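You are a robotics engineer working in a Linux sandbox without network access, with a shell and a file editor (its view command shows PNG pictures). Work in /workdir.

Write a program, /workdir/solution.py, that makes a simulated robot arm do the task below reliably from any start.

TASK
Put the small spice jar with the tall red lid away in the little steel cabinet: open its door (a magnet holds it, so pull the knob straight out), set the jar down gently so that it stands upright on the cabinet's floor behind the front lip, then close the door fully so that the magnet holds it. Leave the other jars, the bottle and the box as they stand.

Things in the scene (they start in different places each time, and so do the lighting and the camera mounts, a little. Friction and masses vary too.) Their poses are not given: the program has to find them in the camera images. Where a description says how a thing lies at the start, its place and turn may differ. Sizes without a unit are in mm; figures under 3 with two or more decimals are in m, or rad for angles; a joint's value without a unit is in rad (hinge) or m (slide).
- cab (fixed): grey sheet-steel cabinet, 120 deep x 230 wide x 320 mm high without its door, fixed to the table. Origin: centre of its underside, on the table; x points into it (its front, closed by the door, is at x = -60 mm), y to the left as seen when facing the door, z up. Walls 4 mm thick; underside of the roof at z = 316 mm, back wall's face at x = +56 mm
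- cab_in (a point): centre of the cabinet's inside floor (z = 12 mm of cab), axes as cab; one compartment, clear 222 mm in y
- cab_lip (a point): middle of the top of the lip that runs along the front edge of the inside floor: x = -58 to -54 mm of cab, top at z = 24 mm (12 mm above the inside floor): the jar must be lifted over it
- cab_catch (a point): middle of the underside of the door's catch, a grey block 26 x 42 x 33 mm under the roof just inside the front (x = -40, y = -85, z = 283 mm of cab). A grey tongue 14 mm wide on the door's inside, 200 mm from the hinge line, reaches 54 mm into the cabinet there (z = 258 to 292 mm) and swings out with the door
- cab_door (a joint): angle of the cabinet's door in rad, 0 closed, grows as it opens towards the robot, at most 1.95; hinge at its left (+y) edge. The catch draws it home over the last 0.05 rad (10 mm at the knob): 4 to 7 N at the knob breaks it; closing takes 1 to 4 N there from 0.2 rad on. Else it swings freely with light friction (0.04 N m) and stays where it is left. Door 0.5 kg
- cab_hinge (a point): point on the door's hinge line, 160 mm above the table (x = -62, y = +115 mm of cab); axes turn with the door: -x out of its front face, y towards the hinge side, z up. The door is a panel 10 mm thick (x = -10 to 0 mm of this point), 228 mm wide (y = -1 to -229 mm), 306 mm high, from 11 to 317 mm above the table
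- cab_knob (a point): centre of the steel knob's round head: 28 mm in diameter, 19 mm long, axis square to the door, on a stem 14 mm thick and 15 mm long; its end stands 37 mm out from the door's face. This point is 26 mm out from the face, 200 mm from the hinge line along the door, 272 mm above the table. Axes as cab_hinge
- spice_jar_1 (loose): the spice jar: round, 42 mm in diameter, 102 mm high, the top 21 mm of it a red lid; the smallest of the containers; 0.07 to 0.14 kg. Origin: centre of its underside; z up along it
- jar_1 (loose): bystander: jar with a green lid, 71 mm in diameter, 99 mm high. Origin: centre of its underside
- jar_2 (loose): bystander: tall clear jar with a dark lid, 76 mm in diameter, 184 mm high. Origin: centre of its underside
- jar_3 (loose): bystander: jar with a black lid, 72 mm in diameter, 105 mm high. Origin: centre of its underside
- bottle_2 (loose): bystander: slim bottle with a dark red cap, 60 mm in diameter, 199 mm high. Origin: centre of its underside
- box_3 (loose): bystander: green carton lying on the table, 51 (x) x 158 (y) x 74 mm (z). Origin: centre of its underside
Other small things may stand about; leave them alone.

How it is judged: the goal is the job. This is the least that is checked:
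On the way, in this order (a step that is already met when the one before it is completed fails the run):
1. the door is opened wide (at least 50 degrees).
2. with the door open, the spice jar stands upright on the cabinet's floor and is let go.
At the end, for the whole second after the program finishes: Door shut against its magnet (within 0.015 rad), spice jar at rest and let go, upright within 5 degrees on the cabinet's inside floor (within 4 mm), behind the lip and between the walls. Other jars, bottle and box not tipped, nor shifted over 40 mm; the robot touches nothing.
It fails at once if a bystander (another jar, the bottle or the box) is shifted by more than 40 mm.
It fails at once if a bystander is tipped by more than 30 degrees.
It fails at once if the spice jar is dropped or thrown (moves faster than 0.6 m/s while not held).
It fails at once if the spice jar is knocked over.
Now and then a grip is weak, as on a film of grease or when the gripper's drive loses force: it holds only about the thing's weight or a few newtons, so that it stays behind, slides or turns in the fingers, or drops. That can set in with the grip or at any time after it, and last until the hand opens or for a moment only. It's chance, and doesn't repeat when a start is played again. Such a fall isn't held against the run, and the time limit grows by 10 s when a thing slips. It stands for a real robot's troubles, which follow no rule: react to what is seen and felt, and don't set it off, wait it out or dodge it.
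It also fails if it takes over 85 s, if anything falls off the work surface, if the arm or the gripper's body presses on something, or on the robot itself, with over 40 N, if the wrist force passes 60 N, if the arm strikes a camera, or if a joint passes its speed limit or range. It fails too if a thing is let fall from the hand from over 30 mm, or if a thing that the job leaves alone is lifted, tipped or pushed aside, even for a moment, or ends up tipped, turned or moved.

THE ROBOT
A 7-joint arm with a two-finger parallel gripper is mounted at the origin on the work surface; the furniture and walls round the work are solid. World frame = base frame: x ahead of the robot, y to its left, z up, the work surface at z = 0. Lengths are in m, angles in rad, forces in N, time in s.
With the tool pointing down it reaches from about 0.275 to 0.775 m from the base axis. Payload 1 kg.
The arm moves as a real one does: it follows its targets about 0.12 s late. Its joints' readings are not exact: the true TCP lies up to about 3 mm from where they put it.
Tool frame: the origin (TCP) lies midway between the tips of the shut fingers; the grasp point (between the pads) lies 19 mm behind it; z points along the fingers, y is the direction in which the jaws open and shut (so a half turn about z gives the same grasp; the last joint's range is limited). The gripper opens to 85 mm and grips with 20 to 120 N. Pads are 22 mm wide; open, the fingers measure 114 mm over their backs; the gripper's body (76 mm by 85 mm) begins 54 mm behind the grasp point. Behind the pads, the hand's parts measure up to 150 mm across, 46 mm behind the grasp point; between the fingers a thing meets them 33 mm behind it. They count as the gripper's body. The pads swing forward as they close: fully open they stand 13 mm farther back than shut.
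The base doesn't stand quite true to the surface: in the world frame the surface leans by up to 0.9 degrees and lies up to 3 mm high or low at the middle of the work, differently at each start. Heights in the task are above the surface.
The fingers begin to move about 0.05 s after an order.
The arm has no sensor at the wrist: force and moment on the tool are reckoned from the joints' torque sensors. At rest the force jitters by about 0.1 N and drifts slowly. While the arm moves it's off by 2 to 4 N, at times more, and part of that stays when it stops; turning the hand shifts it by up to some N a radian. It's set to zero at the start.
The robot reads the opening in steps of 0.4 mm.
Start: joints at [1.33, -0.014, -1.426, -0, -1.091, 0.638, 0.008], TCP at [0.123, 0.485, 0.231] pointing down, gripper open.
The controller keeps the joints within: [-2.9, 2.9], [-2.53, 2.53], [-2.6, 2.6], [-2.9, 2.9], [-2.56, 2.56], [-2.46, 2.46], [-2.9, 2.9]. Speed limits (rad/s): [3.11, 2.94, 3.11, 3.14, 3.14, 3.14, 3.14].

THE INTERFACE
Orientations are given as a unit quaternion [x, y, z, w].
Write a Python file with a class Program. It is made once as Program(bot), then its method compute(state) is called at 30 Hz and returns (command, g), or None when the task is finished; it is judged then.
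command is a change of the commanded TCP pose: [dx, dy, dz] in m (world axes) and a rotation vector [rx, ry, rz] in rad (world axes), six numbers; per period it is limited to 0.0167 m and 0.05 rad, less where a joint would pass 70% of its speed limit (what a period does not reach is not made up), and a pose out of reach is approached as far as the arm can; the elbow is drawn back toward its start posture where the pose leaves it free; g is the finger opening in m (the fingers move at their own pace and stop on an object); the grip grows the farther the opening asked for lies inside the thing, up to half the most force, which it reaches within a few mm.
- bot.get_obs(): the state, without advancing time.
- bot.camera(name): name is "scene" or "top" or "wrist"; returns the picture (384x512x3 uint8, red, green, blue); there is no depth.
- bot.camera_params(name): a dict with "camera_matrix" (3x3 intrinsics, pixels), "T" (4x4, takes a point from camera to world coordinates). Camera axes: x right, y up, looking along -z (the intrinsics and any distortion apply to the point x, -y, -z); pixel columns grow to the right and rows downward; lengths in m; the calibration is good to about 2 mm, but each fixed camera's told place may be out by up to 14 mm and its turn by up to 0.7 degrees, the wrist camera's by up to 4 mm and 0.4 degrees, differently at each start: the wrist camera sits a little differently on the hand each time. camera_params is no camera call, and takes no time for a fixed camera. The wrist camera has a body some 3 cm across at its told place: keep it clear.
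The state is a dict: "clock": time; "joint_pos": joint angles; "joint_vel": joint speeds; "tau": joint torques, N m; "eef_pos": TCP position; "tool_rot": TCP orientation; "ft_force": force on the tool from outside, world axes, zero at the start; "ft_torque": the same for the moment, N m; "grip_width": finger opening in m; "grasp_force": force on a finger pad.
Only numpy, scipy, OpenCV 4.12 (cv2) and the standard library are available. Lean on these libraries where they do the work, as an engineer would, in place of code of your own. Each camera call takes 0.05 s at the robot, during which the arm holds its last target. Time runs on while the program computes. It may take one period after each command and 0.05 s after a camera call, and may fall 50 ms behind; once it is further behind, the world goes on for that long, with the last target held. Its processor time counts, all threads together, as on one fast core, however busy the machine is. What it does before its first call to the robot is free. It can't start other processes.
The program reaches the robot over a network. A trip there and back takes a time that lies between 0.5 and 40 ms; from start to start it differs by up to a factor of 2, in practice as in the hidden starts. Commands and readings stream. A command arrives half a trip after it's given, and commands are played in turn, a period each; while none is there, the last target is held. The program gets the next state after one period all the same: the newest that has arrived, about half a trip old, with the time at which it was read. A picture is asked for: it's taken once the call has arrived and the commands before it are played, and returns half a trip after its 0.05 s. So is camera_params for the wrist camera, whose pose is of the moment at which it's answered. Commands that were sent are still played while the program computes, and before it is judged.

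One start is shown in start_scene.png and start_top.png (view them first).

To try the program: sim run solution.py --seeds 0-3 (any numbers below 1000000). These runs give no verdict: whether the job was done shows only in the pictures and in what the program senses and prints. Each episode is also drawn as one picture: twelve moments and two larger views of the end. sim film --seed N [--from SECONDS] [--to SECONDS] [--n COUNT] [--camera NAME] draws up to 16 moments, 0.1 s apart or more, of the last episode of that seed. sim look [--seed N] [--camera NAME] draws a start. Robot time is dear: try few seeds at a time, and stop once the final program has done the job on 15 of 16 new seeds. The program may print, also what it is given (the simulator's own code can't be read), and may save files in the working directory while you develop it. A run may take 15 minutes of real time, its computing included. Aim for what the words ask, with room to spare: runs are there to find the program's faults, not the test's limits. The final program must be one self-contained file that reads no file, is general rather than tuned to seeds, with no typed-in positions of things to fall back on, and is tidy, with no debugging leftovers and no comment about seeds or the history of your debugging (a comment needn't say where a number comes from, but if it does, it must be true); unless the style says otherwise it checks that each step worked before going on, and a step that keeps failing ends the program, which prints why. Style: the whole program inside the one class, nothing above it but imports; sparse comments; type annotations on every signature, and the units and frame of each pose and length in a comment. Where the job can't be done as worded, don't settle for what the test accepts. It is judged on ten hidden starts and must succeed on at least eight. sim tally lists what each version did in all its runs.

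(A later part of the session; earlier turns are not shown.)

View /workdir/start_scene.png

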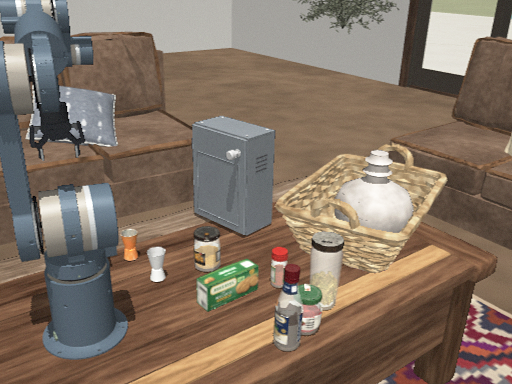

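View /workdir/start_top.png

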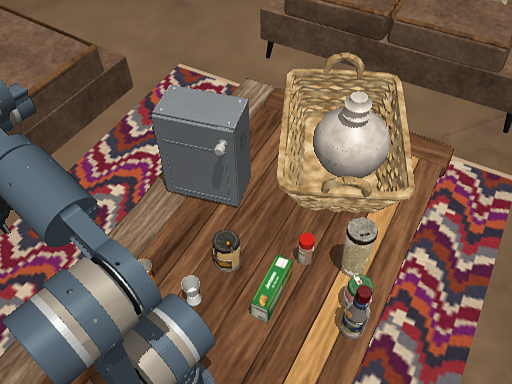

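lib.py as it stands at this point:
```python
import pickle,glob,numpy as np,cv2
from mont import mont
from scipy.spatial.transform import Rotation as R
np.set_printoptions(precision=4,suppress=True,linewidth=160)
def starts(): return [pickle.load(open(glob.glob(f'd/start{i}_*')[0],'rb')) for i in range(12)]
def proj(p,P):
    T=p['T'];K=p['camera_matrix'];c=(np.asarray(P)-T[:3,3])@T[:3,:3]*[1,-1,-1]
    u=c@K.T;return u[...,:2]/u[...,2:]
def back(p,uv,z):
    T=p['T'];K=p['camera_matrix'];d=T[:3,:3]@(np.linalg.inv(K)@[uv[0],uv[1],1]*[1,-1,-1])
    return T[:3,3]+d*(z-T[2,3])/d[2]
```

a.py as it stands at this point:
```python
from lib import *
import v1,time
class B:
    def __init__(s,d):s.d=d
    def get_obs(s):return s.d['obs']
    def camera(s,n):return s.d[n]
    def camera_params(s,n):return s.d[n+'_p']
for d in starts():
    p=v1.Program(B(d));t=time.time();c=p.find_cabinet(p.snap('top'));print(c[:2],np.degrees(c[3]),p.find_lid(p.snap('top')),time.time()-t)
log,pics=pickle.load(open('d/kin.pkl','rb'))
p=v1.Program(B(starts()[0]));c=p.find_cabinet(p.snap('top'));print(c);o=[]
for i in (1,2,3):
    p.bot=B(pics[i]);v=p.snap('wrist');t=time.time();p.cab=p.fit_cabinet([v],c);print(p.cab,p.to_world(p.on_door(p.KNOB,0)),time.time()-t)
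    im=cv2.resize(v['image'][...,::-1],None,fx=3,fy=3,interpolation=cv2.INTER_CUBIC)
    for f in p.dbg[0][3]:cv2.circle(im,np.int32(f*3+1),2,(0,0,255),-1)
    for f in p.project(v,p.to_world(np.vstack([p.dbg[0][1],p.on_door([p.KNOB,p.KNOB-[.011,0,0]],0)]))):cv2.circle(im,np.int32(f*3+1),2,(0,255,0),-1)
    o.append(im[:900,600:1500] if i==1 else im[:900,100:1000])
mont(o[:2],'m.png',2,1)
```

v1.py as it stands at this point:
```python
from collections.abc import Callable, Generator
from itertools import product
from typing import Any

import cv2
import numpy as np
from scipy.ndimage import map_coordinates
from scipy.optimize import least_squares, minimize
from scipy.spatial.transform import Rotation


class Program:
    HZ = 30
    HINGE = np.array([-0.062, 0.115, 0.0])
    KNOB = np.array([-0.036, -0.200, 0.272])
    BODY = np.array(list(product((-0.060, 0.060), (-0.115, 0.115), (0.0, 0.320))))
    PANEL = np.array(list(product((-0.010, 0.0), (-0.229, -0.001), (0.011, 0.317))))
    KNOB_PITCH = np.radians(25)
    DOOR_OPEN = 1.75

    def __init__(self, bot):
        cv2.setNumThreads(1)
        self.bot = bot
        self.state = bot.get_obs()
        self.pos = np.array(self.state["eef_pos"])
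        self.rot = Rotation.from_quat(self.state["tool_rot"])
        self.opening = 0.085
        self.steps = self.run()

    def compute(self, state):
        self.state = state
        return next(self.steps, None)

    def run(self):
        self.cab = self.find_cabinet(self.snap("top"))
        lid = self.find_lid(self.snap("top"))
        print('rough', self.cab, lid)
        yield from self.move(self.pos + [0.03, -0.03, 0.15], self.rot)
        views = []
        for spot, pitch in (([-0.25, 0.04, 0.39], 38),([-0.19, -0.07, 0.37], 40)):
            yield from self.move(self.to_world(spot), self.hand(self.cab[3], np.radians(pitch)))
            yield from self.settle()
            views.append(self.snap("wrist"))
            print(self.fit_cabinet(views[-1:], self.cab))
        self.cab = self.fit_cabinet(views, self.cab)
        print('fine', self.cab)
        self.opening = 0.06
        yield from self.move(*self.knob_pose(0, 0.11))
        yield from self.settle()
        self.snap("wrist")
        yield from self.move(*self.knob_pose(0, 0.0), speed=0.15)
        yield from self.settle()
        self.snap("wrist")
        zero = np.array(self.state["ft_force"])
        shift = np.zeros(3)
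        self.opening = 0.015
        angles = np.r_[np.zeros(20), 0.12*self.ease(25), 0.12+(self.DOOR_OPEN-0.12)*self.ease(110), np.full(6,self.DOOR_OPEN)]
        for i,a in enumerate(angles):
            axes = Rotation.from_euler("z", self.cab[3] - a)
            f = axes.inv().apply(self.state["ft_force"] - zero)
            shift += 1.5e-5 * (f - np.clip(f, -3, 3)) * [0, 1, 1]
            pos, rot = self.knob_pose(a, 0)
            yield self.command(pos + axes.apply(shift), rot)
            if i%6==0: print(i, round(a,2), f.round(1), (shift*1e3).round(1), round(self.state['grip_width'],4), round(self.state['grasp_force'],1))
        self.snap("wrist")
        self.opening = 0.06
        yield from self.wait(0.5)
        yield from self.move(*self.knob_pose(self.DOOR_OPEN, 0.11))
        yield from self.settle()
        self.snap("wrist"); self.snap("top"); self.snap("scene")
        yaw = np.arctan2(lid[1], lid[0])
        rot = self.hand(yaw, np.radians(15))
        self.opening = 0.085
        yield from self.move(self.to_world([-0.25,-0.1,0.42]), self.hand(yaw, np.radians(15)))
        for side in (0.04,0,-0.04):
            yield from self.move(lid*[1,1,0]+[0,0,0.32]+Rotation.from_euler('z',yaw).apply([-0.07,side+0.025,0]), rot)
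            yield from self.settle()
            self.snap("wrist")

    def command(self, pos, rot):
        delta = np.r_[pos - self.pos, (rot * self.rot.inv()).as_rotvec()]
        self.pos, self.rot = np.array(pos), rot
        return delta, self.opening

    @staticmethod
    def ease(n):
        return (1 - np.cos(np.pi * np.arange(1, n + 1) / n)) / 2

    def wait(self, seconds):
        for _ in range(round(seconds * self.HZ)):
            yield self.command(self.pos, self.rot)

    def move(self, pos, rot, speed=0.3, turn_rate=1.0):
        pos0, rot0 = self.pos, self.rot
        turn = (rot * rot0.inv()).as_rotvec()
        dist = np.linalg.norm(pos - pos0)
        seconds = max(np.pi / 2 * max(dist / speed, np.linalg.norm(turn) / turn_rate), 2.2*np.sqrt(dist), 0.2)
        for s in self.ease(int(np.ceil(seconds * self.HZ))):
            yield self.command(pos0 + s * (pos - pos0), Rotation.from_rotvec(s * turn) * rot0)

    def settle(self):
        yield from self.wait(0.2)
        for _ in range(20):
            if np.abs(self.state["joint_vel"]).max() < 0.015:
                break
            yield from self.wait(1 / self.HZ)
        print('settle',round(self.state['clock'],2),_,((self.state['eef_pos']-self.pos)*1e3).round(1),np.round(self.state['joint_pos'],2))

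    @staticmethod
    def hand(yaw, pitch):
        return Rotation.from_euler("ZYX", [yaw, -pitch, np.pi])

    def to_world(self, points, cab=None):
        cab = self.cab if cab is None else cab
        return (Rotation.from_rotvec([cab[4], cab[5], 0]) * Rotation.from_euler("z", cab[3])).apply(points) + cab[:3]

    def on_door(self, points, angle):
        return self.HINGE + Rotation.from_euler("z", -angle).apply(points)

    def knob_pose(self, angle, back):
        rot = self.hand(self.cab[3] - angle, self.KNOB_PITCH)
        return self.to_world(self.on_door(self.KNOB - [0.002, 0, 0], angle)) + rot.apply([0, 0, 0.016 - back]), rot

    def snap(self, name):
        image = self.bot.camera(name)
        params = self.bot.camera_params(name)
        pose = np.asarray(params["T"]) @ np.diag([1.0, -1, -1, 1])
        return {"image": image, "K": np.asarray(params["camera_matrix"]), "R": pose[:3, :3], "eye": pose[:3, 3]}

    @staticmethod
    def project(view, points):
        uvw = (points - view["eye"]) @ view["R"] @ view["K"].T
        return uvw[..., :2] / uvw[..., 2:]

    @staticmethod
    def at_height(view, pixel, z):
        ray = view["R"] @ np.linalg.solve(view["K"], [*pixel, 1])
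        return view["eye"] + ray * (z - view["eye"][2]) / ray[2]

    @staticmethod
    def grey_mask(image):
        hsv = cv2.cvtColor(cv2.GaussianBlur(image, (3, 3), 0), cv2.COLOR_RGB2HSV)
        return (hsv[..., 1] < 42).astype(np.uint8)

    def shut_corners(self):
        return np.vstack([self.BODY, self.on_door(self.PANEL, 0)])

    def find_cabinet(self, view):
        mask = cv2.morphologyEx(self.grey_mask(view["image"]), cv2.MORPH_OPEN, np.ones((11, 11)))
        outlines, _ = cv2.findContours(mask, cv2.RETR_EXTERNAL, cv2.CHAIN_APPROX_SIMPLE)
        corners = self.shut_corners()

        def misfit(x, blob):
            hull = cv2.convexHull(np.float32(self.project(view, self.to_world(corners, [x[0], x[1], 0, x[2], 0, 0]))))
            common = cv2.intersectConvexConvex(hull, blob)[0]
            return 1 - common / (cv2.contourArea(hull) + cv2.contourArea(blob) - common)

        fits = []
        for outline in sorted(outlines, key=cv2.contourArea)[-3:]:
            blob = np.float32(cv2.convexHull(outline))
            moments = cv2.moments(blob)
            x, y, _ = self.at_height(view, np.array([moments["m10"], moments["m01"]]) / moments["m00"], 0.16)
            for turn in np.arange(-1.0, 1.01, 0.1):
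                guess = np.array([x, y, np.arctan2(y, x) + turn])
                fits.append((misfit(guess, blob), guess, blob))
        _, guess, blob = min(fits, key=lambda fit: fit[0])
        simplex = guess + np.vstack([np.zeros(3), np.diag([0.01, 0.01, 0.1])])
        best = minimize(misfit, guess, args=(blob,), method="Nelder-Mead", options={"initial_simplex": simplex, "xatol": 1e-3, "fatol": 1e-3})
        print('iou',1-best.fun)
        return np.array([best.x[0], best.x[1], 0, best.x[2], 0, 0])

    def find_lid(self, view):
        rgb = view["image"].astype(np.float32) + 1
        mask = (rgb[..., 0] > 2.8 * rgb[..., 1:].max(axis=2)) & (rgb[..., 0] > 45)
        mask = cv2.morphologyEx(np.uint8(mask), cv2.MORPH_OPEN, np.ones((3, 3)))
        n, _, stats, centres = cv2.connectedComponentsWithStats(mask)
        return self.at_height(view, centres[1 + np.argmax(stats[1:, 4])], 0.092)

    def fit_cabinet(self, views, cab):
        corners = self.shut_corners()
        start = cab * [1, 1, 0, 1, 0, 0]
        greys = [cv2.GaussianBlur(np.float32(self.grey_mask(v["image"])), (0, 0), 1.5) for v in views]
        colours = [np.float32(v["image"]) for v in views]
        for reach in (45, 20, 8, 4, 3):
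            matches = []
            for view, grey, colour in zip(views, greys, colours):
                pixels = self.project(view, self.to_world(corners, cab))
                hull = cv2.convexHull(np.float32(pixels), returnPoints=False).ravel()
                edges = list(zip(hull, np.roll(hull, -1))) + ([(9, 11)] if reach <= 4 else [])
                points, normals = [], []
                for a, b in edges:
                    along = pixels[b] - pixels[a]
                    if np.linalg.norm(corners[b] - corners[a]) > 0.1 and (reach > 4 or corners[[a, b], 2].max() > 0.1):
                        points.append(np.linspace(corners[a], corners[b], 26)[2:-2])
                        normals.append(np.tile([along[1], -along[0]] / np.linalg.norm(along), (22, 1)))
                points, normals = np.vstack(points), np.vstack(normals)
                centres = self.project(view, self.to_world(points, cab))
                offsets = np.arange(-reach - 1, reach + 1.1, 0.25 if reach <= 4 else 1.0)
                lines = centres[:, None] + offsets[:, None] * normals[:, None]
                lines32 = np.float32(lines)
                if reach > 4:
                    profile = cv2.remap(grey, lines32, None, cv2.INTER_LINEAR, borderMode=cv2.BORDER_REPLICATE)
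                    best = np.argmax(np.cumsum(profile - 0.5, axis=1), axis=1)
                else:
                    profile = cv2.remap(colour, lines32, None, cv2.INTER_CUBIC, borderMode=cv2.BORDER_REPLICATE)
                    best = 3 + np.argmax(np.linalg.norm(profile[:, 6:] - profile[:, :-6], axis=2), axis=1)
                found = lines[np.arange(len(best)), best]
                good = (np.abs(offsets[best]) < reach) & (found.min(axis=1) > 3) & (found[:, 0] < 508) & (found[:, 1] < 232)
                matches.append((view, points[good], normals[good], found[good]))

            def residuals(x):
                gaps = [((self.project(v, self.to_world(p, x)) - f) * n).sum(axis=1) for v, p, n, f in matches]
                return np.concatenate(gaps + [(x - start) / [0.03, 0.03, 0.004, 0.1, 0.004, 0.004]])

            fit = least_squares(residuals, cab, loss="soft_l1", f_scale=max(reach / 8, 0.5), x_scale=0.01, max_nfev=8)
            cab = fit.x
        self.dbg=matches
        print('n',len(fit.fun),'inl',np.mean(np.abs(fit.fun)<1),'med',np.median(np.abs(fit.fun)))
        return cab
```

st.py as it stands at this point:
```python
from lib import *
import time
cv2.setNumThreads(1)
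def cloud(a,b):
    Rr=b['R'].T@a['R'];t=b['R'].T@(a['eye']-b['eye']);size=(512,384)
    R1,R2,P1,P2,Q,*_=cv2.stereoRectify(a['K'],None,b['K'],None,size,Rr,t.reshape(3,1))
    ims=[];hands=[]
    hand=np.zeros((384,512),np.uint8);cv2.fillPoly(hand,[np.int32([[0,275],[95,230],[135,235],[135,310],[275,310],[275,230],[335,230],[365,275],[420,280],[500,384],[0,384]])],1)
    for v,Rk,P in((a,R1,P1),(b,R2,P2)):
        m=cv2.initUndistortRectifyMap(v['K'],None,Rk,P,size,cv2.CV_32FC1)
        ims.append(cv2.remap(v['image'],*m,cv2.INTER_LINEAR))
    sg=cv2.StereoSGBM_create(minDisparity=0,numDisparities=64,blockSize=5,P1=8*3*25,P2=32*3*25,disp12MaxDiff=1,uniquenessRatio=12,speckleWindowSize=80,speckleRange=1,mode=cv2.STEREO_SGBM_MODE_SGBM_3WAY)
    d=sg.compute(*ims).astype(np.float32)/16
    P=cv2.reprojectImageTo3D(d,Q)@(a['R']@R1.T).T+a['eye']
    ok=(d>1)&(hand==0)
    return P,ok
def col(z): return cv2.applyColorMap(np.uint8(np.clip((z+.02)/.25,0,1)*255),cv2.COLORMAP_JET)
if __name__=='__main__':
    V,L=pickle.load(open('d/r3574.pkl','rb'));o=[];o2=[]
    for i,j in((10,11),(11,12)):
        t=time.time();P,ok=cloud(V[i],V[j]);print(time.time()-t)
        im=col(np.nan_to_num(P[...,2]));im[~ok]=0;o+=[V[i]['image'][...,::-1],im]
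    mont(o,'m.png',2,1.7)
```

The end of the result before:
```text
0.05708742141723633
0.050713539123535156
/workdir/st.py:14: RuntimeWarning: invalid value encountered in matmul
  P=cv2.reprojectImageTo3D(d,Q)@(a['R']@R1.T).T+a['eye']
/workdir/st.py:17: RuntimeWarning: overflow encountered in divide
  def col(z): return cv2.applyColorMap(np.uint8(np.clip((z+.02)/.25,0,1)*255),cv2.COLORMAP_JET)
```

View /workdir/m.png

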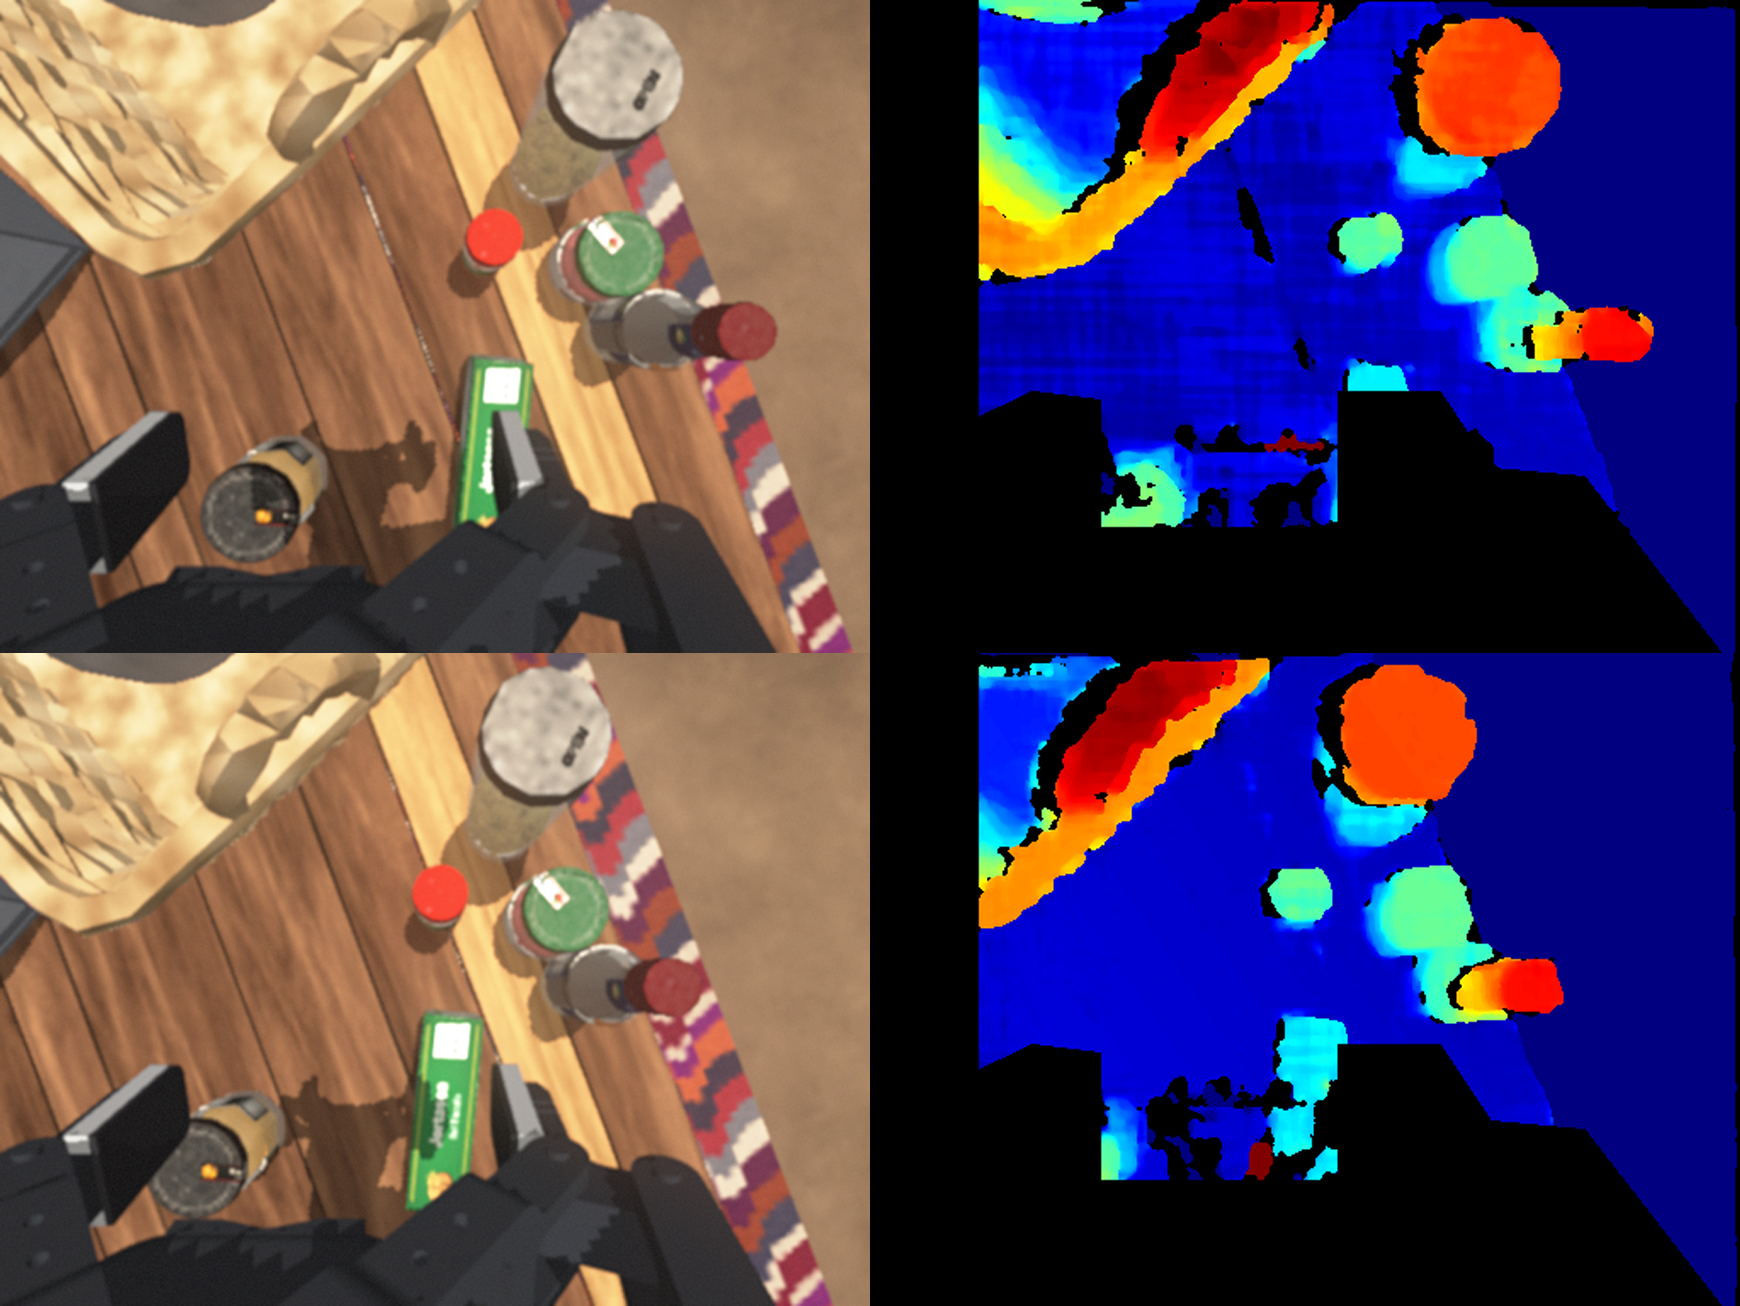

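```bash
cd /workdir; cat > solution.py <<'E'
from collections.abc import Callable, Generator
from itertools import product
from typing import Any

import cv2
import numpy as np
from scipy.optimize import least_squares, minimize
from scipy.spatial import cKDTree
from scipy.spatial.transform import Rotation


class Program:
    """Opens the cabinet, stands the spice jar in it and shuts the door.

    Lengths are in m, angles in rad, forces in N. Points and poses are in the world frame unless
    marked [cab], [door] (cab_hinge's axes, origin at table level), [tool] or [px].
    A hand pose is (TCP position, rotation); a cabinet pose is (x, y, z, yaw, lean x, lean y).
    """

    Steps = Generator[tuple[np.ndarray, float], None, Any]
    Pose = tuple[np.ndarray, Rotation]
    View = dict[str, np.ndarray]

    HZ = 30
    TRIES = 4
    FORCE_LIMIT = 25.0
    UP = np.array([0.0, 0.0, 1.0])

    BODY = np.array(list(product((-0.060, 0.060), (-0.115, 0.115), (0.0, 0.320))))  # corners [cab]
    HINGE = np.array([-0.062, 0.115, 0.0])  # [cab]
    SHELF = np.array([-0.002, 0.0, 0.012])  # where the jar is to stand [cab]
    PORCH = np.array([-0.105, 0.0, 0.039])  # the jar's underside before it crosses the lip [cab]
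    PANEL = np.array(list(product((-0.010, 0.0), (-0.229, -0.001), (0.011, 0.317))))  # corners [door]
    KNOB = np.array([-0.037, -0.200, 0.272])  # [door]
    PUSH = np.array([-0.019, -0.150, 0.290])  # the TCP when the shut fingers touch the face [door]
    DOOR_OPEN = 1.75  # keeps the door's tongue clear of the wrist
    DOOR_ENOUGH = 1.62

    JAR_RADIUS = 0.021
    JAR_HEIGHT = 0.102
    LID_HEIGHT = 0.021
    GRIP_HEIGHT = 0.086  # of the grasp point above the jar's underside

    # Tilts of the tool, forward from pointing down.
    KNOB_PITCH = np.radians(25)
    PUSH_PITCH = np.radians(35)
    JAR_PITCH = np.radians(40)
    SURVEY_PITCH = np.radians(16)  # the wrist camera then looks straight down

    AJAR = 0.064  # finger opening for approaching the knob or the jar
    PAD_DEPTH = 0.019  # of the grasp point behind the TCP
    FINGER_ROW = 230  # the wrist picture is free of the hand above this row [px]
    # Fingers, linkage, body, camera and wrist as boxes: centre, half sizes [tool].
    HAND = np.array([
        [0.0, 0.0, -0.025, 0.012, 0.047, 0.022],
        [0.0, 0.0, -0.080, 0.019, 0.070, 0.035],
        [0.0, 0.0, -0.170, 0.038, 0.043, 0.097],
        [0.069, 0.026, -0.143, 0.018, 0.018, 0.018],
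        [0.0, 0.0, -0.320, 0.060, 0.130, 0.060],
    ])

    def __init__(self, bot: Any) -> None:
        cv2.setNumThreads(1)
        self.bot = bot
        self.state = bot.get_obs()
        self.pos = np.array(self.state["eef_pos"])
        self.rot = Rotation.from_quat(self.state["tool_rot"])
        self.opening = 0.085
        self.cab = np.zeros(6)
        self.steps = self.run()

    def compute(self, state: dict[str, Any]) -> tuple[np.ndarray, float] | None:
        self.state = state
        try:
            return next(self.steps, None)
        except RuntimeError as reason:
            print(f"Stopped: {reason}.")
            return None

    # The job

    def run(self) -> Steps:
        overview = self.snap("top")
        self.cab = self.find_cabinet(overview)
        jar = self.find_jar(overview)
        yield from self.inspect_cabinet()
        shut = yield from self.inspect_door(0.0)
        angle = yield from self.open_door(shut)
        yield from self.stow_jar(jar)
        yield from self.close_door(angle, shut)
        print("Done: the jar stands in the cabinet and the door is shut.")

    def inspect_cabinet(self) -> Steps:
        """Refines the cabinet's pose with the wrist camera."""
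        yield from self.move(self.pos + 0.15 * self.UP, self.rot)
        views = []
        for spot in ([-0.25, 0.0, 0.38], [-0.20, -0.08, 0.37], [-0.23, -0.04, 0.41]):  # TCP [cab]
            yield from self.reach(self.to_world(spot), self.hand(self.cab[3], np.radians(44)))
            views.append(self.snap("wrist"))
            if len(views) > 1:
                cab, agreement = self.fit_cabinet(views[-2:], self.cab)
                print('DBG cab', self.cab.round(4), cab.round(4), agreement)
                if agreement > 0.6:
                    self.cab = cab
                    return
        raise RuntimeError("the wrist pictures do not match the cabinet's outline")

    def inspect_door(self, expected: float) -> Steps:
        """Hovers above the knob and returns the door's angle."""
        self.opening = self.AJAR
        for guess in (expected, expected - 0.4, expected + 0.4):
            guess = float(np.clip(guess, 0.0, self.DOOR_OPEN))
            yield from self.reach(*self.knob_pose(guess, 0.11))
            angle = self.measure_door(self.snap("wrist"), guess)
            if angle is not None:
                return angle
        raise RuntimeError("the door and its knob are not to be seen")

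    def open_door(self, angle: float) -> Steps:
        """Pulls the door open from the given angle and returns the angle it is left at."""
        for _ in range(self.TRIES):
            yield from self.move(*self.knob_pose(angle, 0.11))
            yield from self.move(*self.knob_pose(angle, 0.02))
            yield from self.reach(*self.knob_pose(angle, 0.0))
            if (yield from self.grip(0.028)):
                angle = yield from self.pull_door(angle)
            yield from self.release()
            yield from self.move(self.pos - self.rot.apply([0, 0, 0.05]), self.rot)
            angle = yield from self.inspect_door(angle)
            if angle > self.DOOR_ENOUGH:
                return angle
            print(f"The door is only at {angle:.2f} rad; gripping the knob again.")
        raise RuntimeError("the door does not open")

    def pull_door(self, start: float) -> Steps:
        """Leads the knob round the hinge; returns the door's likely angle."""
        free = max(start, 0.1)
        angles = np.r_[start + (free - start) * self.ease(0.7 if free > start else 0.1),
                       free + (self.DOOR_OPEN - free) * self.ease(1.0 + 1.6 * (self.DOOR_OPEN - free))]
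        shift = self.door_axes(start).inv().apply(self.pos - self.knob_pose(start, 0.0)[0])  # [door]
        for angle in angles:
            if self.state["grip_width"] < 0.021:
                return max(start, angle - 0.15)
            axes = self.door_axes(angle)
            shift += self.give(axes.inv().apply(self.force() - self.rest_force), 4.0) * [0, 1, 1]
            pos, rot = self.knob_pose(angle, 0.0)
            yield self.command(pos + axes.apply(shift), rot)
            if np.linalg.norm(self.force() - self.rest_force) > 1.5 * self.FORCE_LIMIT:
                return angle
        yield from self.wait(0.2)
        return self.DOOR_OPEN

    def stow_jar(self, jar: np.ndarray) -> Steps:
        """Brings the jar, whose underside is at about `jar`, onto the cabinet's floor."""
        for _ in range(self.TRIES):
            jar, obstacles = yield from self.survey(jar)
            yaw = self.choose_yaw(jar, obstacles)
            route = self.choose_route(jar, yaw, obstacles)
            if (yield from self.pick(jar, yaw)) and (yield from self.carry(route)):
                yield from self.set_down(self.to_world(self.SHELF)[2])
                yield from self.leave_cabinet()
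                return
            print("The jar is not firmly in the hand; putting it down to grip it again.")
            jar = self.held_jar() * [1, 1, 0]
            if self.state["grip_width"] > 0.036:
                yield from self.set_down(0.0)
            yield from self.release()
            yield from self.move(self.pos + 0.15 * self.UP, self.rot)
        raise RuntimeError("the jar keeps slipping")

    def survey(self, jar: np.ndarray) -> Steps:
        """Looks down on the jar from three places; returns its underside and the things round it."""
        yaw = np.arctan2(jar[1], jar[0])
        views = []
        for side in (0.09, 0.05, 0.01):
            offset = Rotation.from_euler("z", yaw).apply([-0.14, side, 0.39])
            yield from self.reach(jar * [1, 1, 0] + offset, self.hand(yaw, self.SURVEY_PITCH))
            views.append(self.snap("wrist"))
        self.views = views
        jar = self.fit_jar(views, jar)
        if jar is None:
            raise RuntimeError("the spice jar is not to be seen standing on the table")
        return jar, self.map_obstacles(views, jar)

    def pick(self, jar: np.ndarray, yaw: float) -> Steps:
        self.opening = self.AJAR
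        pos, rot = self.jar_pose(jar, yaw)
        yield from self.move(pos + 0.16 * self.UP, rot)
        yield from self.reach(pos + 0.05 * self.UP, rot)
        closer = self.fit_jar(self.views + [self.snap("wrist")], jar)
        print('DBG jar', jar.round(4), closer)
        yield from self.reach(*self.jar_pose(jar if closer is None else closer, yaw), speed=0.1)
        return (yield from self.grip(2 * self.JAR_RADIUS))

    def carry(self, route: list[Pose]) -> Steps:
        """Follows the route to the porch and crosses the lip; False once the jar has slipped."""
        width = self.state["grip_width"]
        lid = self.lid_in_hand()

        def lost() -> bool:
            return self.state["grip_width"] < width - 0.004

        inside = self.to_world([*self.SHELF[:2], self.PORCH[2]])
        yield from self.move(self.pos + 0.015 * self.UP, self.rot)
        for pos, rot in route:
            if (yield from self.move(pos, rot, speed=0.2, stop=lost)):
                return False
            yield from self.wait(0.1)
            now = self.lid_in_hand()
            print('DBG hand', lid.round(1), now.round(1), self.state['grip_width'], self.state['grasp_force'])
            if np.abs(now - lid).max() > 4:
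                return False
        yield from self.settle()
        yield from self.move(*self.jar_pose(inside, self.cab[3]), speed=0.14)
        return True

    def set_down(self, level: float) -> Steps:
        """Lowers the jar until it meets the surface at height `level`."""
        yield from self.wait(0.3)
        rest = self.force()

        def touched() -> bool:
            return self.force()[2] - rest[2] > 5.0

        drop = self.held_jar()[2] - level
        if not (yield from self.move(self.pos - max(drop - 0.008, 0) * self.UP, self.rot, speed=0.04, stop=touched)):
            for _ in range(50):
                if touched():
                    break
                yield self.command(self.pos - 0.0004 * self.UP, self.rot)
        print('DBG down', (self.held_jar()[2] - level).round(4), (self.force() - rest).round(1))
        for _ in range(8):
            yield self.command(self.pos + self.give(self.force() - rest, 3.0), self.rot)
        print('DBG down', (self.held_jar()[2] - level).round(4), (self.force() - rest).round(1))

    def leave_cabinet(self) -> Steps:
        yield from self.release()
        yield from self.reach(*self.jar_pose(self.to_world(self.PORCH + [-0.01, 0, 0]), self.cab[3]), speed=0.15)
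        jar = self.fit_jar([self.snap("wrist")], self.to_world(self.SHELF))
        print('DBG placed', None if jar is None else (jar - self.to_world(self.SHELF)).round(4))
        if jar is None or np.linalg.norm(jar - self.to_world(self.SHELF)) > 0.025:
            raise RuntimeError("the jar does not stand where it was set down")
        yield from self.move(self.to_world([-0.14, 0.0, 0.37]), self.rot)

    def close_door(self, angle: float, shut: float) -> Steps:
        """Pushes the door home with the shut fingers; `shut` is the angle first measured."""
        angle = yield from self.inspect_door(angle)
        for _ in range(self.TRIES):
            self.opening = 0.004
            yield from self.reach(*self.push_pose(angle + 0.1))
            rest = self.force()
            for a in angle + 0.1 - (angle + 0.02) * self.ease(1.0 + 1.6 * angle):
                yield self.command(*self.push_pose(a))
                if np.linalg.norm(self.force() - rest) > self.FORCE_LIMIT:
                    break
            else:
                yield from self.wait(0.1)
                rest = self.force()
                for a in np.arange(0.08, -0.05, -0.003):
                    yield self.command(*self.push_pose(a))
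                    if self.door_axes(0.0).inv().apply(rest - self.force())[0] > 7.0:
                        break
            print('DBG push', a, (self.force() - rest).round(1))
            yield from self.move(self.pos - self.rot.apply([0, 0, 0.04]), self.rot, guarded=False)
            angle = yield from self.inspect_door(a)
            if abs(angle - shut) < 0.008:
                return
            print(f"The door is still {angle - shut:.3f} rad open; pushing it again.")
        raise RuntimeError("the door does not shut")

    # Motion

    def force(self) -> np.ndarray:
        return np.array(self.state["ft_force"])

    @staticmethod
    def give(force: np.ndarray, slack: float) -> np.ndarray:
        """One period's yielding to the part of a force that exceeds the slack."""
        return 3e-5 * (force - np.clip(force, -slack, slack))

    def ease(self, seconds: float) -> np.ndarray:
        n = int(np.ceil(seconds * self.HZ))
        return (1 - np.cos(np.pi * np.arange(1, n + 1) / n)) / 2

    def command(self, pos: np.ndarray, rot: Rotation) -> tuple[np.ndarray, float]:
        change = np.r_[pos - self.pos, (rot * self.rot.inv()).as_rotvec()]
        self.pos, self.rot = np.array(pos), rot
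        return change, self.opening

    def wait(self, seconds: float) -> Steps:
        for _ in range(round(seconds * self.HZ)):
            yield self.command(self.pos, self.rot)

    def move(self, pos: np.ndarray, rot: Rotation, speed: float = 0.3,
             stop: Callable[[], bool] | None = None, guarded: bool = True) -> Steps:
        """Moves straight, at up to `speed` m/s and 1 rad/s; True if `stop` cut the move short."""
        pos0, rot0, force0 = self.pos, self.rot, self.force()
        turn = (rot * rot0.inv()).as_rotvec()
        length, angle = np.linalg.norm(pos - pos0), np.linalg.norm(turn)
        seconds = max(np.pi / 2 * max(length / speed, angle), 2.2 * np.sqrt(length), np.sqrt(angle), 0.03)
        for share in self.ease(seconds):
            if stop is not None and stop():
                return True
            if guarded and np.linalg.norm(self.force() - force0) > self.FORCE_LIMIT:
                raise RuntimeError("the hand ran into something")
            yield self.command(pos0 + share * (pos - pos0), Rotation.from_rotvec(share * turn) * rot0)
        return False

    def settle(self) -> Steps:
        """Waits for the arm to rest, and makes up what the controller has left out."""
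        pos, rot = self.pos, self.rot
        for _ in range(self.TRIES):
            yield from self.wait(0.2)
            for _ in range(12):
                if np.abs(self.state["joint_vel"]).max() < 0.02:
                    break
                yield from self.wait(1 / self.HZ)
            actual_pos, actual_rot = np.array(self.state["eef_pos"]), Rotation.from_quat(self.state["tool_rot"])
            if np.linalg.norm(actual_pos - pos) < 0.003 and (actual_rot * rot.inv()).magnitude() < 0.015:
                return
            print('DBG resync', (actual_pos - pos).round(4), np.round(self.state['joint_pos'], 2))
            self.pos, self.rot = actual_pos, actual_rot
            yield from self.move(pos, rot)
        raise RuntimeError("the arm does not reach its target")

    def reach(self, pos: np.ndarray, rot: Rotation, speed: float = 0.3) -> Steps:
        yield from self.move(pos, rot, speed)
        yield from self.settle()

    def grip(self, size: float) -> Steps:
        """Closes on a thing `size` across, yielding as the pads swing forward; True if it is held."""
        self.rest_force = self.force()
        for self.opening in np.r_[np.full(6, size + 0.006), np.linspace(size + 0.006, size - 0.012, 18),
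                                  np.full(4, size - 0.012)]:
            yield self.command(self.pos + self.give(self.force() - self.rest_force, 2.0), self.rot)
        print('DBG grip', self.state['grip_width'], self.state['grasp_force'], (self.force() - self.rest_force).round(1))
        return abs(self.state["grip_width"] - size) < 0.006

    def release(self) -> Steps:
        for self.opening in np.linspace(self.opening, self.state["grip_width"] + 0.004, 12):
            yield self.command(self.pos + self.give(self.force() - self.rest_force, 5.0), self.rot)
        self.opening = self.AJAR
        yield from self.wait(0.35)

    # Geometry

    @staticmethod
    def hand(yaw: float, pitch: float) -> Rotation:
        """The tool facing along `yaw` with its jaws level and its camera ahead."""
        return Rotation.from_euler("ZYX", [yaw, -pitch, np.pi])

    def to_world(self, points: Any, cab: Any = None) -> np.ndarray:
        """[cab] to world."""
        cab = self.cab if cab is None else cab
        return (Rotation.from_rotvec([cab[4], cab[5], 0]) * Rotation.from_euler("z", cab[3])).apply(points) + cab[:3]

    def on_door(self, points: Any, angle: float) -> np.ndarray:
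        """[door] to [cab]."""
        return self.HINGE + Rotation.from_euler("z", -angle).apply(points)

    def door_axes(self, angle: float) -> Rotation:
        return Rotation.from_euler("z", self.cab[3] - angle)

    def knob_pose(self, angle: float, back: float) -> Pose:
        """The hand on the knob, drawn back along the fingers by `back`."""
        rot = self.hand(self.cab[3] - angle, self.KNOB_PITCH)
        return self.to_world(self.on_door(self.KNOB, angle)) + rot.apply([0, 0, self.PAD_DEPTH - back]), rot

    def push_pose(self, angle: float) -> Pose:
        return self.to_world(self.on_door(self.PUSH, angle)), self.hand(self.cab[3] - angle, self.PUSH_PITCH)

    def jar_pose(self, jar: np.ndarray, yaw: float) -> Pose:
        """The hand holding the upright jar whose underside is at `jar`."""
        rot = self.hand(yaw, self.JAR_PITCH)
        return jar + self.GRIP_HEIGHT * self.UP + rot.apply([0, 0, self.PAD_DEPTH]), rot

    def held_jar(self) -> np.ndarray:
        """The underside of the jar in the hand."""
        return self.pos - self.rot.apply([0, 0, self.PAD_DEPTH]) - self.GRIP_HEIGHT * self.UP

    # Planning

    def clearance(self, pose: Pose, obstacles: np.ndarray) -> float:
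        """The least distance between the hand and the obstacle points, up to 0.05."""
        pos, rot = pose
        near = obstacles[np.linalg.norm(obstacles[:, :2] - pos[:2], axis=1) < 0.28]
        beyond = np.abs(rot.inv().apply(near - pos)[:, None] - self.HAND[:, :3]) - self.HAND[:, 3:]
        gaps = np.linalg.norm(np.maximum(beyond, 0), axis=2) + np.minimum(beyond.max(axis=2), 0)
        return float(gaps.min(initial=0.05))

    def choose_yaw(self, jar: np.ndarray, obstacles: np.ndarray) -> float:
        """The direction from which the hand has most room to grip the jar."""
        options = []
        for yaw in np.arctan2(jar[1], jar[0]) + np.radians(np.arange(-80, 81, 8)):
            pos, rot = self.jar_pose(jar, yaw)
            wrist = pos + rot.apply(self.HAND[-1, :3])
            cramp = max(0.30 - np.hypot(*wrist[:2]), 0)
            room = self.clearance((pos, rot), obstacles)
            options.append((min(room, 0.025) - 0.006 * abs(yaw - self.cab[3]) - 0.2 * cramp, room, yaw))
        _, room, yaw = max(options)
        print('DBG yaw', round(np.degrees(yaw)), round(room, 4), [round(o[1] * 1e3) for o in options])
        if room < 0.002:
            raise RuntimeError("there is no room for the hand beside the jar")
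        return yaw

    def choose_route(self, jar: np.ndarray, yaw: float, obstacles: np.ndarray) -> list[Pose]:
        """The lowest clear way from the jar's place to the porch."""
        porch = self.to_world(self.PORCH)
        across = np.cross(self.UP, porch - jar) / np.linalg.norm(porch - jar)
        wanted = min(0.02, self.clearance(self.jar_pose(jar, yaw), obstacles) - 0.003)
        for rise, bend in product((0.0, 0.06, 0.095, 0.19), (0.0, 0.03, -0.03, 0.06, -0.06)):
            level = porch[2] + rise
            stops = np.array([[*jar[:2], level, yaw],
                              [*((jar + porch) / 2 + bend * across)[:2], level, (yaw + self.cab[3]) / 2],
                              [*porch[:2], level, self.cab[3]]])
            tall = cKDTree(obstacles[obstacles[:, 2] > level - 0.015, :2])
            track = np.vstack([np.linspace(a, b, 8)[1:] for a, b in zip(stops, stops[1:])])
            if tall.query(track[:, :2])[0].min() - self.JAR_RADIUS > 0.015 and all(
                    self.clearance(self.jar_pose(p[:3], p[3]), obstacles) > wanted for p in track):
                print('DBG route', rise, bend)
                stops = stops if bend else stops[::2]
                return [self.jar_pose(p[:3], p[3]) for p in stops] + [self.jar_pose(porch, self.cab[3])] * (rise > 0)
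        raise RuntimeError("there is no clear way from the jar to the cabinet")

    # Vision

    def snap(self, name: str) -> View:
        """A picture with its intrinsics, camera axes (x right, y down, z ahead) and eye point."""
        image = self.bot.camera(name)
        params = self.bot.camera_params(name)
        pose = np.asarray(params["T"]) @ np.diag([1.0, -1.0, -1.0, 1.0])
        return {"image": image, "K": np.asarray(params["camera_matrix"]), "R": pose[:3, :3], "eye": pose[:3, 3]}

    @staticmethod
    def project(view: View, points: np.ndarray) -> np.ndarray:
        """World to [px]."""
        rays = (points - view["eye"]) @ view["R"] @ view["K"].T
        return rays[..., :2] / rays[..., 2:]

    @staticmethod
    def at_height(view: View, pixel: np.ndarray, z: float) -> np.ndarray:
        ray = view["R"] @ np.linalg.solve(view["K"], [*pixel, 1])
        return view["eye"] + ray * (z - view["eye"][2]) / ray[2]

    @staticmethod
    def grey_mask(image: np.ndarray) -> np.ndarray:
        return np.uint8(cv2.cvtColor(cv2.GaussianBlur(image, (3, 3), 0), cv2.COLOR_RGB2HSV)[..., 1] < 42)

    @staticmethod
    def red_blobs(image: np.ndarray) -> list[np.ndarray]:
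        """Convex outlines [px] of the patches in the lid's red; the bottle's cap is bluer."""
        red, green, blue = cv2.split(np.float32(cv2.GaussianBlur(image, (3, 3), 0)) + 1)
        mask = np.uint8((red > 2.7 * green) & (green > blue) & (red > 40))
        mask = cv2.morphologyEx(mask, cv2.MORPH_OPEN, np.ones((3, 3)))
        outlines, _ = cv2.findContours(mask, cv2.RETR_EXTERNAL, cv2.CHAIN_APPROX_SIMPLE)
        return [np.float32(cv2.convexHull(o)[:, 0]) for o in outlines if cv2.contourArea(o) > 40]

    @staticmethod
    def centroid(outline: np.ndarray) -> np.ndarray:
        moments = cv2.moments(outline)
        return np.array([moments["m10"], moments["m01"]]) / moments["m00"]

    def shut_corners(self) -> np.ndarray:
        """Corners of the body, then of the shut door [cab]."""
        return np.vstack([self.BODY, self.on_door(self.PANEL, 0.0)])

    def find_cabinet(self, view: View) -> np.ndarray:
        """The cabinet pose whose silhouette best covers one of the large grey patches."""
        mask = cv2.morphologyEx(self.grey_mask(view["image"]), cv2.MORPH_OPEN, np.ones((11, 11)))
        outlines, _ = cv2.findContours(mask, cv2.RETR_EXTERNAL, cv2.CHAIN_APPROX_SIMPLE)
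        corners = self.shut_corners()

        def misfit(x: np.ndarray, blob: np.ndarray) -> float:
            pixels = self.project(view, self.to_world(corners, [x[0], x[1], 0, x[2], 0, 0]))
            hull = cv2.convexHull(np.float32(pixels))
            common = cv2.intersectConvexConvex(hull, blob)[0]
            return 1 - common / (cv2.contourArea(hull) + cv2.contourArea(blob) - common)

        guesses = []
        for outline in sorted(outlines, key=cv2.contourArea)[-3:]:
            blob = np.float32(cv2.convexHull(outline))
            x, y, _ = self.at_height(view, self.centroid(blob), 0.16)
            guesses += [(np.array([x, y, np.arctan2(y, x) + turn]), blob) for turn in np.linspace(-1, 1, 21)]
        if guesses:
            guess, blob = min(guesses, key=lambda g: misfit(*g))
            simplex = guess + np.vstack([np.zeros(3), np.diag([0.01, 0.01, 0.1])])
            fit = minimize(misfit, guess, args=(blob,), method="Nelder-Mead",
                           options={"initial_simplex": simplex, "xatol": 1e-3, "fatol": 1e-3})
            if fit.fun < 0.25:
                return np.array([fit.x[0], fit.x[1], 0, fit.x[2], 0, 0])
        raise RuntimeError("the cabinet is not to be seen")

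    def match_outline(self, view: View, cab: np.ndarray, reach: int) -> tuple[np.ndarray, np.ndarray, np.ndarray]:
        """Points on the cabinet's outline [cab], their normals, and the edges found along these [px]."""
        fine = reach <= 4
        corners = self.shut_corners()
        pixels = self.project(view, self.to_world(corners, cab))
        hull = cv2.convexHull(np.float32(pixels), returnPoints=False).ravel()
        edges = [(a, b) for a, b in zip(hull, np.roll(hull, -1)) if np.linalg.norm(corners[a] - corners[b]) > 0.1]
        if fine:  # the door's top front edge in place of the lower one, which its shadow blurs
            edges = [(a, b) for a, b in edges if corners[[a, b], 2].max() > 0.1] + [(9, 11)]
        points = np.vstack([np.linspace(corners[a], corners[b], 26)[2:-2] for a, b in edges])
        normals = np.repeat([(pixels[b] - pixels[a])[::-1] * [1, -1] for a, b in edges], 22, axis=0)
        normals /= np.linalg.norm(normals, axis=1, keepdims=True)
        offsets = np.arange(-reach - 1, reach + 1.1, 0.25 if fine else 1.0)
        lines = np.float32(self.project(view, self.to_world(points, cab))[:, None] + offsets[:, None] * normals[:, None])
        if fine:
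            colours = cv2.remap(np.float32(view["image"]), lines, None, cv2.INTER_CUBIC)
            best = 3 + np.argmax(np.linalg.norm(colours[:, 6:] - colours[:, :-6], axis=2), axis=1)
        else:
            grey = cv2.remap(np.float32(self.grey_mask(view["image"])), lines, None, cv2.INTER_LINEAR)
            best = np.argmax(np.cumsum(grey - 0.5, axis=1), axis=1)
        found = lines[np.arange(len(best)), best]
        good = (np.abs(offsets[best]) < reach) & ((found > 3) & (found < [508, self.FINGER_ROW])).all(axis=1)
        return points[good], normals[good], found[good]

    def fit_cabinet(self, views: list[View], cab: np.ndarray) -> tuple[np.ndarray, float]:
        """The cabinet pose that fits the pictures' edges, and the share of edges that agree with it."""
        prior = cab * [1, 1, 0, 1, 0, 0]

        def residuals(x: np.ndarray, matches: list[tuple]) -> np.ndarray:
            gaps = [((self.project(view, self.to_world(points, x)) - found) * normals).sum(axis=1)
                    for view, points, normals, found in matches]
            return np.concatenate(gaps + [(x - prior) / [0.03, 0.03, 0.004, 0.1, 0.004, 0.004]])

        for reach in (45, 20, 8, 4, 3):  # [px]
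            matches = [(view, *self.match_outline(view, cab, reach)) for view in views]
            fit = least_squares(residuals, cab, args=(matches,), loss="soft_l1", f_scale=max(reach / 8, 0.5),
                                x_scale=0.01, max_nfev=8)
            cab = fit.x
        return cab, np.sum(np.abs(fit.fun) < 1.5) / max(len(fit.fun), 80 * len(views))

    def measure_door(self, view: View, guess: float) -> float | None:
        """The door angle near `guess` at which its top and its knob lie on edges in the picture."""
        lines = np.array([[[-0.010, -0.225, 0.317], [-0.010, -0.110, 0.317]],
                          [[0.0, -0.225, 0.317], [0.0, -0.110, 0.317]],
                          [[-0.044, -0.214, 0.272], [-0.030, -0.214, 0.272]],
                          [[-0.044, -0.186, 0.272], [-0.030, -0.186, 0.272]]])  # [door]
        points = np.linspace(lines[:, 0], lines[:, 1], 16, axis=1).reshape(-1, 3)
        angles = np.arange(max(guess - 0.4, -0.03), guess + 0.3, 0.002)
        turns = Rotation.from_euler("z", -angles[:, None]).as_matrix()
        world = self.to_world((self.HINGE + points @ turns.transpose(0, 2, 1)).reshape(-1, 3))
        pixels = self.project(view, world).reshape(-1, 16, 2)
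        normals = (pixels[:, -1:] - pixels[:, :1])[..., ::-1] * [1, -1]
        normals /= np.linalg.norm(normals, axis=2, keepdims=True)
        image = cv2.GaussianBlur(np.log(np.float32(view["image"]) + 10), (0, 0), 1.2)
        left, right = (cv2.remap(image, np.float32(pixels + s * normals), None, cv2.INTER_LINEAR,
                                 borderMode=cv2.BORDER_REPLICATE) for s in (-2, 2))
        contrast = np.median(np.linalg.norm(left - right, axis=2), axis=1).reshape(-1, 4)
        grey = cv2.remap(np.float32(self.grey_mask(view["image"])), np.float32(pixels.reshape(-1, 2, 16, 2).mean(axis=1)),
                         None, cv2.INTER_LINEAR).mean(axis=1).reshape(-1, 2)
        scores = contrast.prod(axis=1) ** 0.25 * grey.min(axis=1)
        self.dbg = angles, scores
        print('DBG door', round(guess, 3), angles[np.argmax(scores)].round(3), scores.max().round(3))
        return float(angles[np.argmax(scores)]) if scores.max() > 0.15 else None

    def lid_outline(self, view: View, jar: np.ndarray) -> np.ndarray:
        """The rims of the lid of an upright jar [px]."""
        turn = np.linspace(0, 2 * np.pi, 32, endpoint=False)
        rim = jar + np.c_[self.JAR_RADIUS * np.cos(turn), self.JAR_RADIUS * np.sin(turn), np.full(32, self.JAR_HEIGHT)]
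        return self.project(view, np.vstack([rim, rim - self.LID_HEIGHT * self.UP]))

    def lid_likeness(self, view: View, blob: np.ndarray, jar: np.ndarray) -> float:
        """How nearly a patch has the area of that jar's lid, from 0 to 1."""
        ratio = cv2.contourArea(blob) / cv2.contourArea(cv2.convexHull(np.float32(self.lid_outline(view, jar))))
        return min(ratio, 1 / ratio)

    def find_jar(self, view: View) -> np.ndarray:
        """Roughly where the spice jar's underside is."""
        options = []
        for blob in self.red_blobs(view["image"]):
            jar = self.at_height(view, self.centroid(blob), self.JAR_HEIGHT - self.LID_HEIGHT / 2) * [1, 1, 0]
            if 0.25 < np.linalg.norm(jar) < 0.8:
                options.append((self.lid_likeness(view, blob, jar), jar))
        if not options:
            raise RuntimeError("the spice jar's lid is not to be seen")
        return max(options, key=lambda option: option[0])[1]

    def fit_jar(self, views: list[View], guess: np.ndarray) -> np.ndarray | None:
        """The underside of the upright jar near `guess` whose lid fits the pictures, if there is one."""
        turn = np.linspace(0, 2 * np.pi, 16, endpoint=False)
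        directions = np.array([np.cos(turn), np.sin(turn)])
        extents = []
        for view in views:
            expected = self.lid_outline(view, guess).mean(axis=0)
            blobs = [b for b in self.red_blobs(view["image"]) if self.lid_likeness(view, b, guess) > 0.4]
            if not blobs:
                return None
            blob = min(blobs, key=lambda b: np.linalg.norm(self.centroid(b) - expected))
            extents.append((blob @ directions).max(axis=0) + 0.5)

        def residuals(jar: np.ndarray) -> np.ndarray:
            gaps = [(self.lid_outline(v, jar) @ directions).max(axis=0) - e for v, e in zip(views, extents)]
            return np.concatenate(gaps + [[(jar[2] - guess[2]) / 0.003]])

        fit = least_squares(residuals, guess, x_scale=0.01)
        print('DBG lidfit', fit.x.round(4), fit.fun[:-1].reshape(len(views), -1).mean(1).round(2), np.abs(fit.fun).mean().round(2))
        return fit.x if np.abs(fit.fun).mean() < 3.0 and abs(fit.x[2] - guess[2]) < 0.02 else None

    def lid_in_hand(self) -> np.ndarray:
        """Centre and diameter of the largest red patch in the wrist picture [px]."""
        blobs = self.red_blobs(self.snap("wrist")["image"])
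        if not blobs:
            return np.zeros(3)
        blob = max(blobs, key=cv2.contourArea)
        return np.r_[self.centroid(blob), 2 * np.sqrt(cv2.contourArea(blob) / np.pi)]

    def stereo_points(self, left: View, right: View) -> np.ndarray:
        """Surface points from two wrist pictures taken side by side."""
        size, margin = (512, self.FINGER_ROW), 64  # [px]
        turn_left, turn_right, p_left, p_right, q, _, _ = cv2.stereoRectify(
            left["K"], None, right["K"], None, size, right["R"].T @ left["R"],
            (right["R"].T @ (left["eye"] - right["eye"])).reshape(3, 1))
        images = []
        for view, turn, p in ((left, turn_left, p_left), (right, turn_right, p_right)):
            maps = cv2.initUndistortRectifyMap(view["K"], None, turn, p, size, cv2.CV_32FC1)
            rectified = cv2.remap(view["image"], *maps, cv2.INTER_LINEAR, borderMode=cv2.BORDER_REPLICATE)
            images.append(cv2.copyMakeBorder(rectified, 0, 0, margin, 0, cv2.BORDER_CONSTANT))
        matcher = cv2.StereoSGBM_create(0, margin, 5, P1=600, P2=2400, disp12MaxDiff=1, uniquenessRatio=12,
                                        speckleWindowSize=80, speckleRange=1, mode=cv2.STEREO_SGBM_MODE_SGBM_3WAY)
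        disparity = np.float32(matcher.compute(*images)[:, margin:]) / 16
        points = cv2.reprojectImageTo3D(disparity, q)[disparity > 1] @ (left["R"] @ turn_left.T).T + left["eye"]
        return points[(points[:, 2] > 0.025) & (points[:, 2] < 0.26)]

    def map_obstacles(self, views: list[View], jar: np.ndarray) -> np.ndarray:
        """Points of all that stands round the jar, as solid columns, and of the cabinet's front."""
        first, second = self.stereo_points(*views[:2]), self.stereo_points(*views[1:])
        points = first[cKDTree(second[::2]).query(first, distance_upper_bound=0.008)[0] < 0.008]
        own = (np.linalg.norm(points[:, :2] - jar[:2], axis=1) < 0.034) & (points[:, 2] < 0.125)
        points = points[~own & (np.linalg.norm(points[:, :2] - jar[:2], axis=1) < 0.3)]
        points = points[np.argsort(-points[:, 2])]
        cells = np.int64(np.round(points[:, :2] / 0.006)) @ [1000, 1]
        tops = points[np.unique(cells, return_index=True)[1]]
        columns = np.vstack([tops - depth * self.UP for depth in np.arange(0, 0.24, 0.02)])
        jamb = np.linspace([-0.06, -0.115, 0.0], [-0.06, -0.115, 0.32], 17)  # [cab]
        door = [self.on_door([x, y, z], self.DOOR_OPEN) for x, y, z in
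                product((0.0, 0.054), np.linspace(-0.229, -0.17, 3), np.linspace(0.05, 0.317, 12))]
        return np.vstack([columns[columns[:, 2] > 0.025], self.to_world(jamb), self.to_world(door)])
E
cat > a.py <<'E'
from lib import *
import solution,time
V,L=pickle.load(open('d/r3574.pkl','rb'))
class B:
    def get_obs(s):return L[0][0]
p=solution.Program(B());p.cab=V[5]['cab']
for i,g in((4,0),(4,.2),(7,1.75),(7,1.6),(7,1.0)):
    t=time.time();p.measure_door(V[i],g);a,s=p.dbg;print(time.time()-t,[(round(a[k],3),round(s[k],2)) for k in range(1,len(a)-1) if s[k]>max(s[k-1],s[k+1],.08)])
j=p.find_jar(V[0]);print(j);t=time.time();j=p.fit_jar(V[10:13],j);print(time.time()-t)
ob=p.map_obstacles(V[10:13],j);print(time.time()-t,len(ob));y=p.choose_yaw(j,ob);print(time.time()-t);p.choose_route(j,y,ob);print(time.time()-t)
E
python3 a.py
```

```text
DBG door 0 0.004 0.95
0.016086339950561523 [(np.float64(-0.01), np.float32(0.67)), (np.float64(0.004), np.float32(0.95)), (np.float64(0.036), np.float32(0.13)), (np.float64(0.042), np.float32(0.11)), (np.float64(0.046), np.float32(0.11))]
DBG door 0.2 0.004 0.95
0.01384878158569336 [(np.float64(-0.01), np.float32(0.67)), (np.float64(0.004), np.float32(0.95)), (np.float64(0.036), np.float32(0.13)), (np.float64(0.042), np.float32(0.11)), (np.float64(0.046), np.float32(0.11))]
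DBG door 1.75 1.764 0.217
0.015217781066894531 [(np.float64(1.764), np.float32(0.22)), (np.float64(1.794), np.float32(0.09)), (np.float64(1.804), np.float32(0.08)), (np.float64(1.81), np.float32(0.09))]
DBG door 1.6 1.764 0.217
0.015260934829711914 [(np.float64(1.764), np.float32(0.22)), (np.float64(1.794), np.float32(0.09)), (np.float64(1.804), np.float32(0.08)), (np.float64(1.81), np.float32(0.09))]
DBG door 1.0 1.252 0.012
0.014721870422363281 []
[ 0.5053 -0.1836  0.    ]
DBG lidfit [ 0.5209 -0.1952 -0.0089] [0.85 0.74 0.75] 0.85
0.036904096603393555
0.22054696083068848 5111
DBG yaw -77 0.0198 [3, 9, 14, 20, 18, 14, 11, 11, 5, 0, -5, -7, -7, -6, -6, -9, -16, -18, -17, -18, -18]
0.25112104415893555
DBG route 0.095 0.03
0.32140040397644043
```

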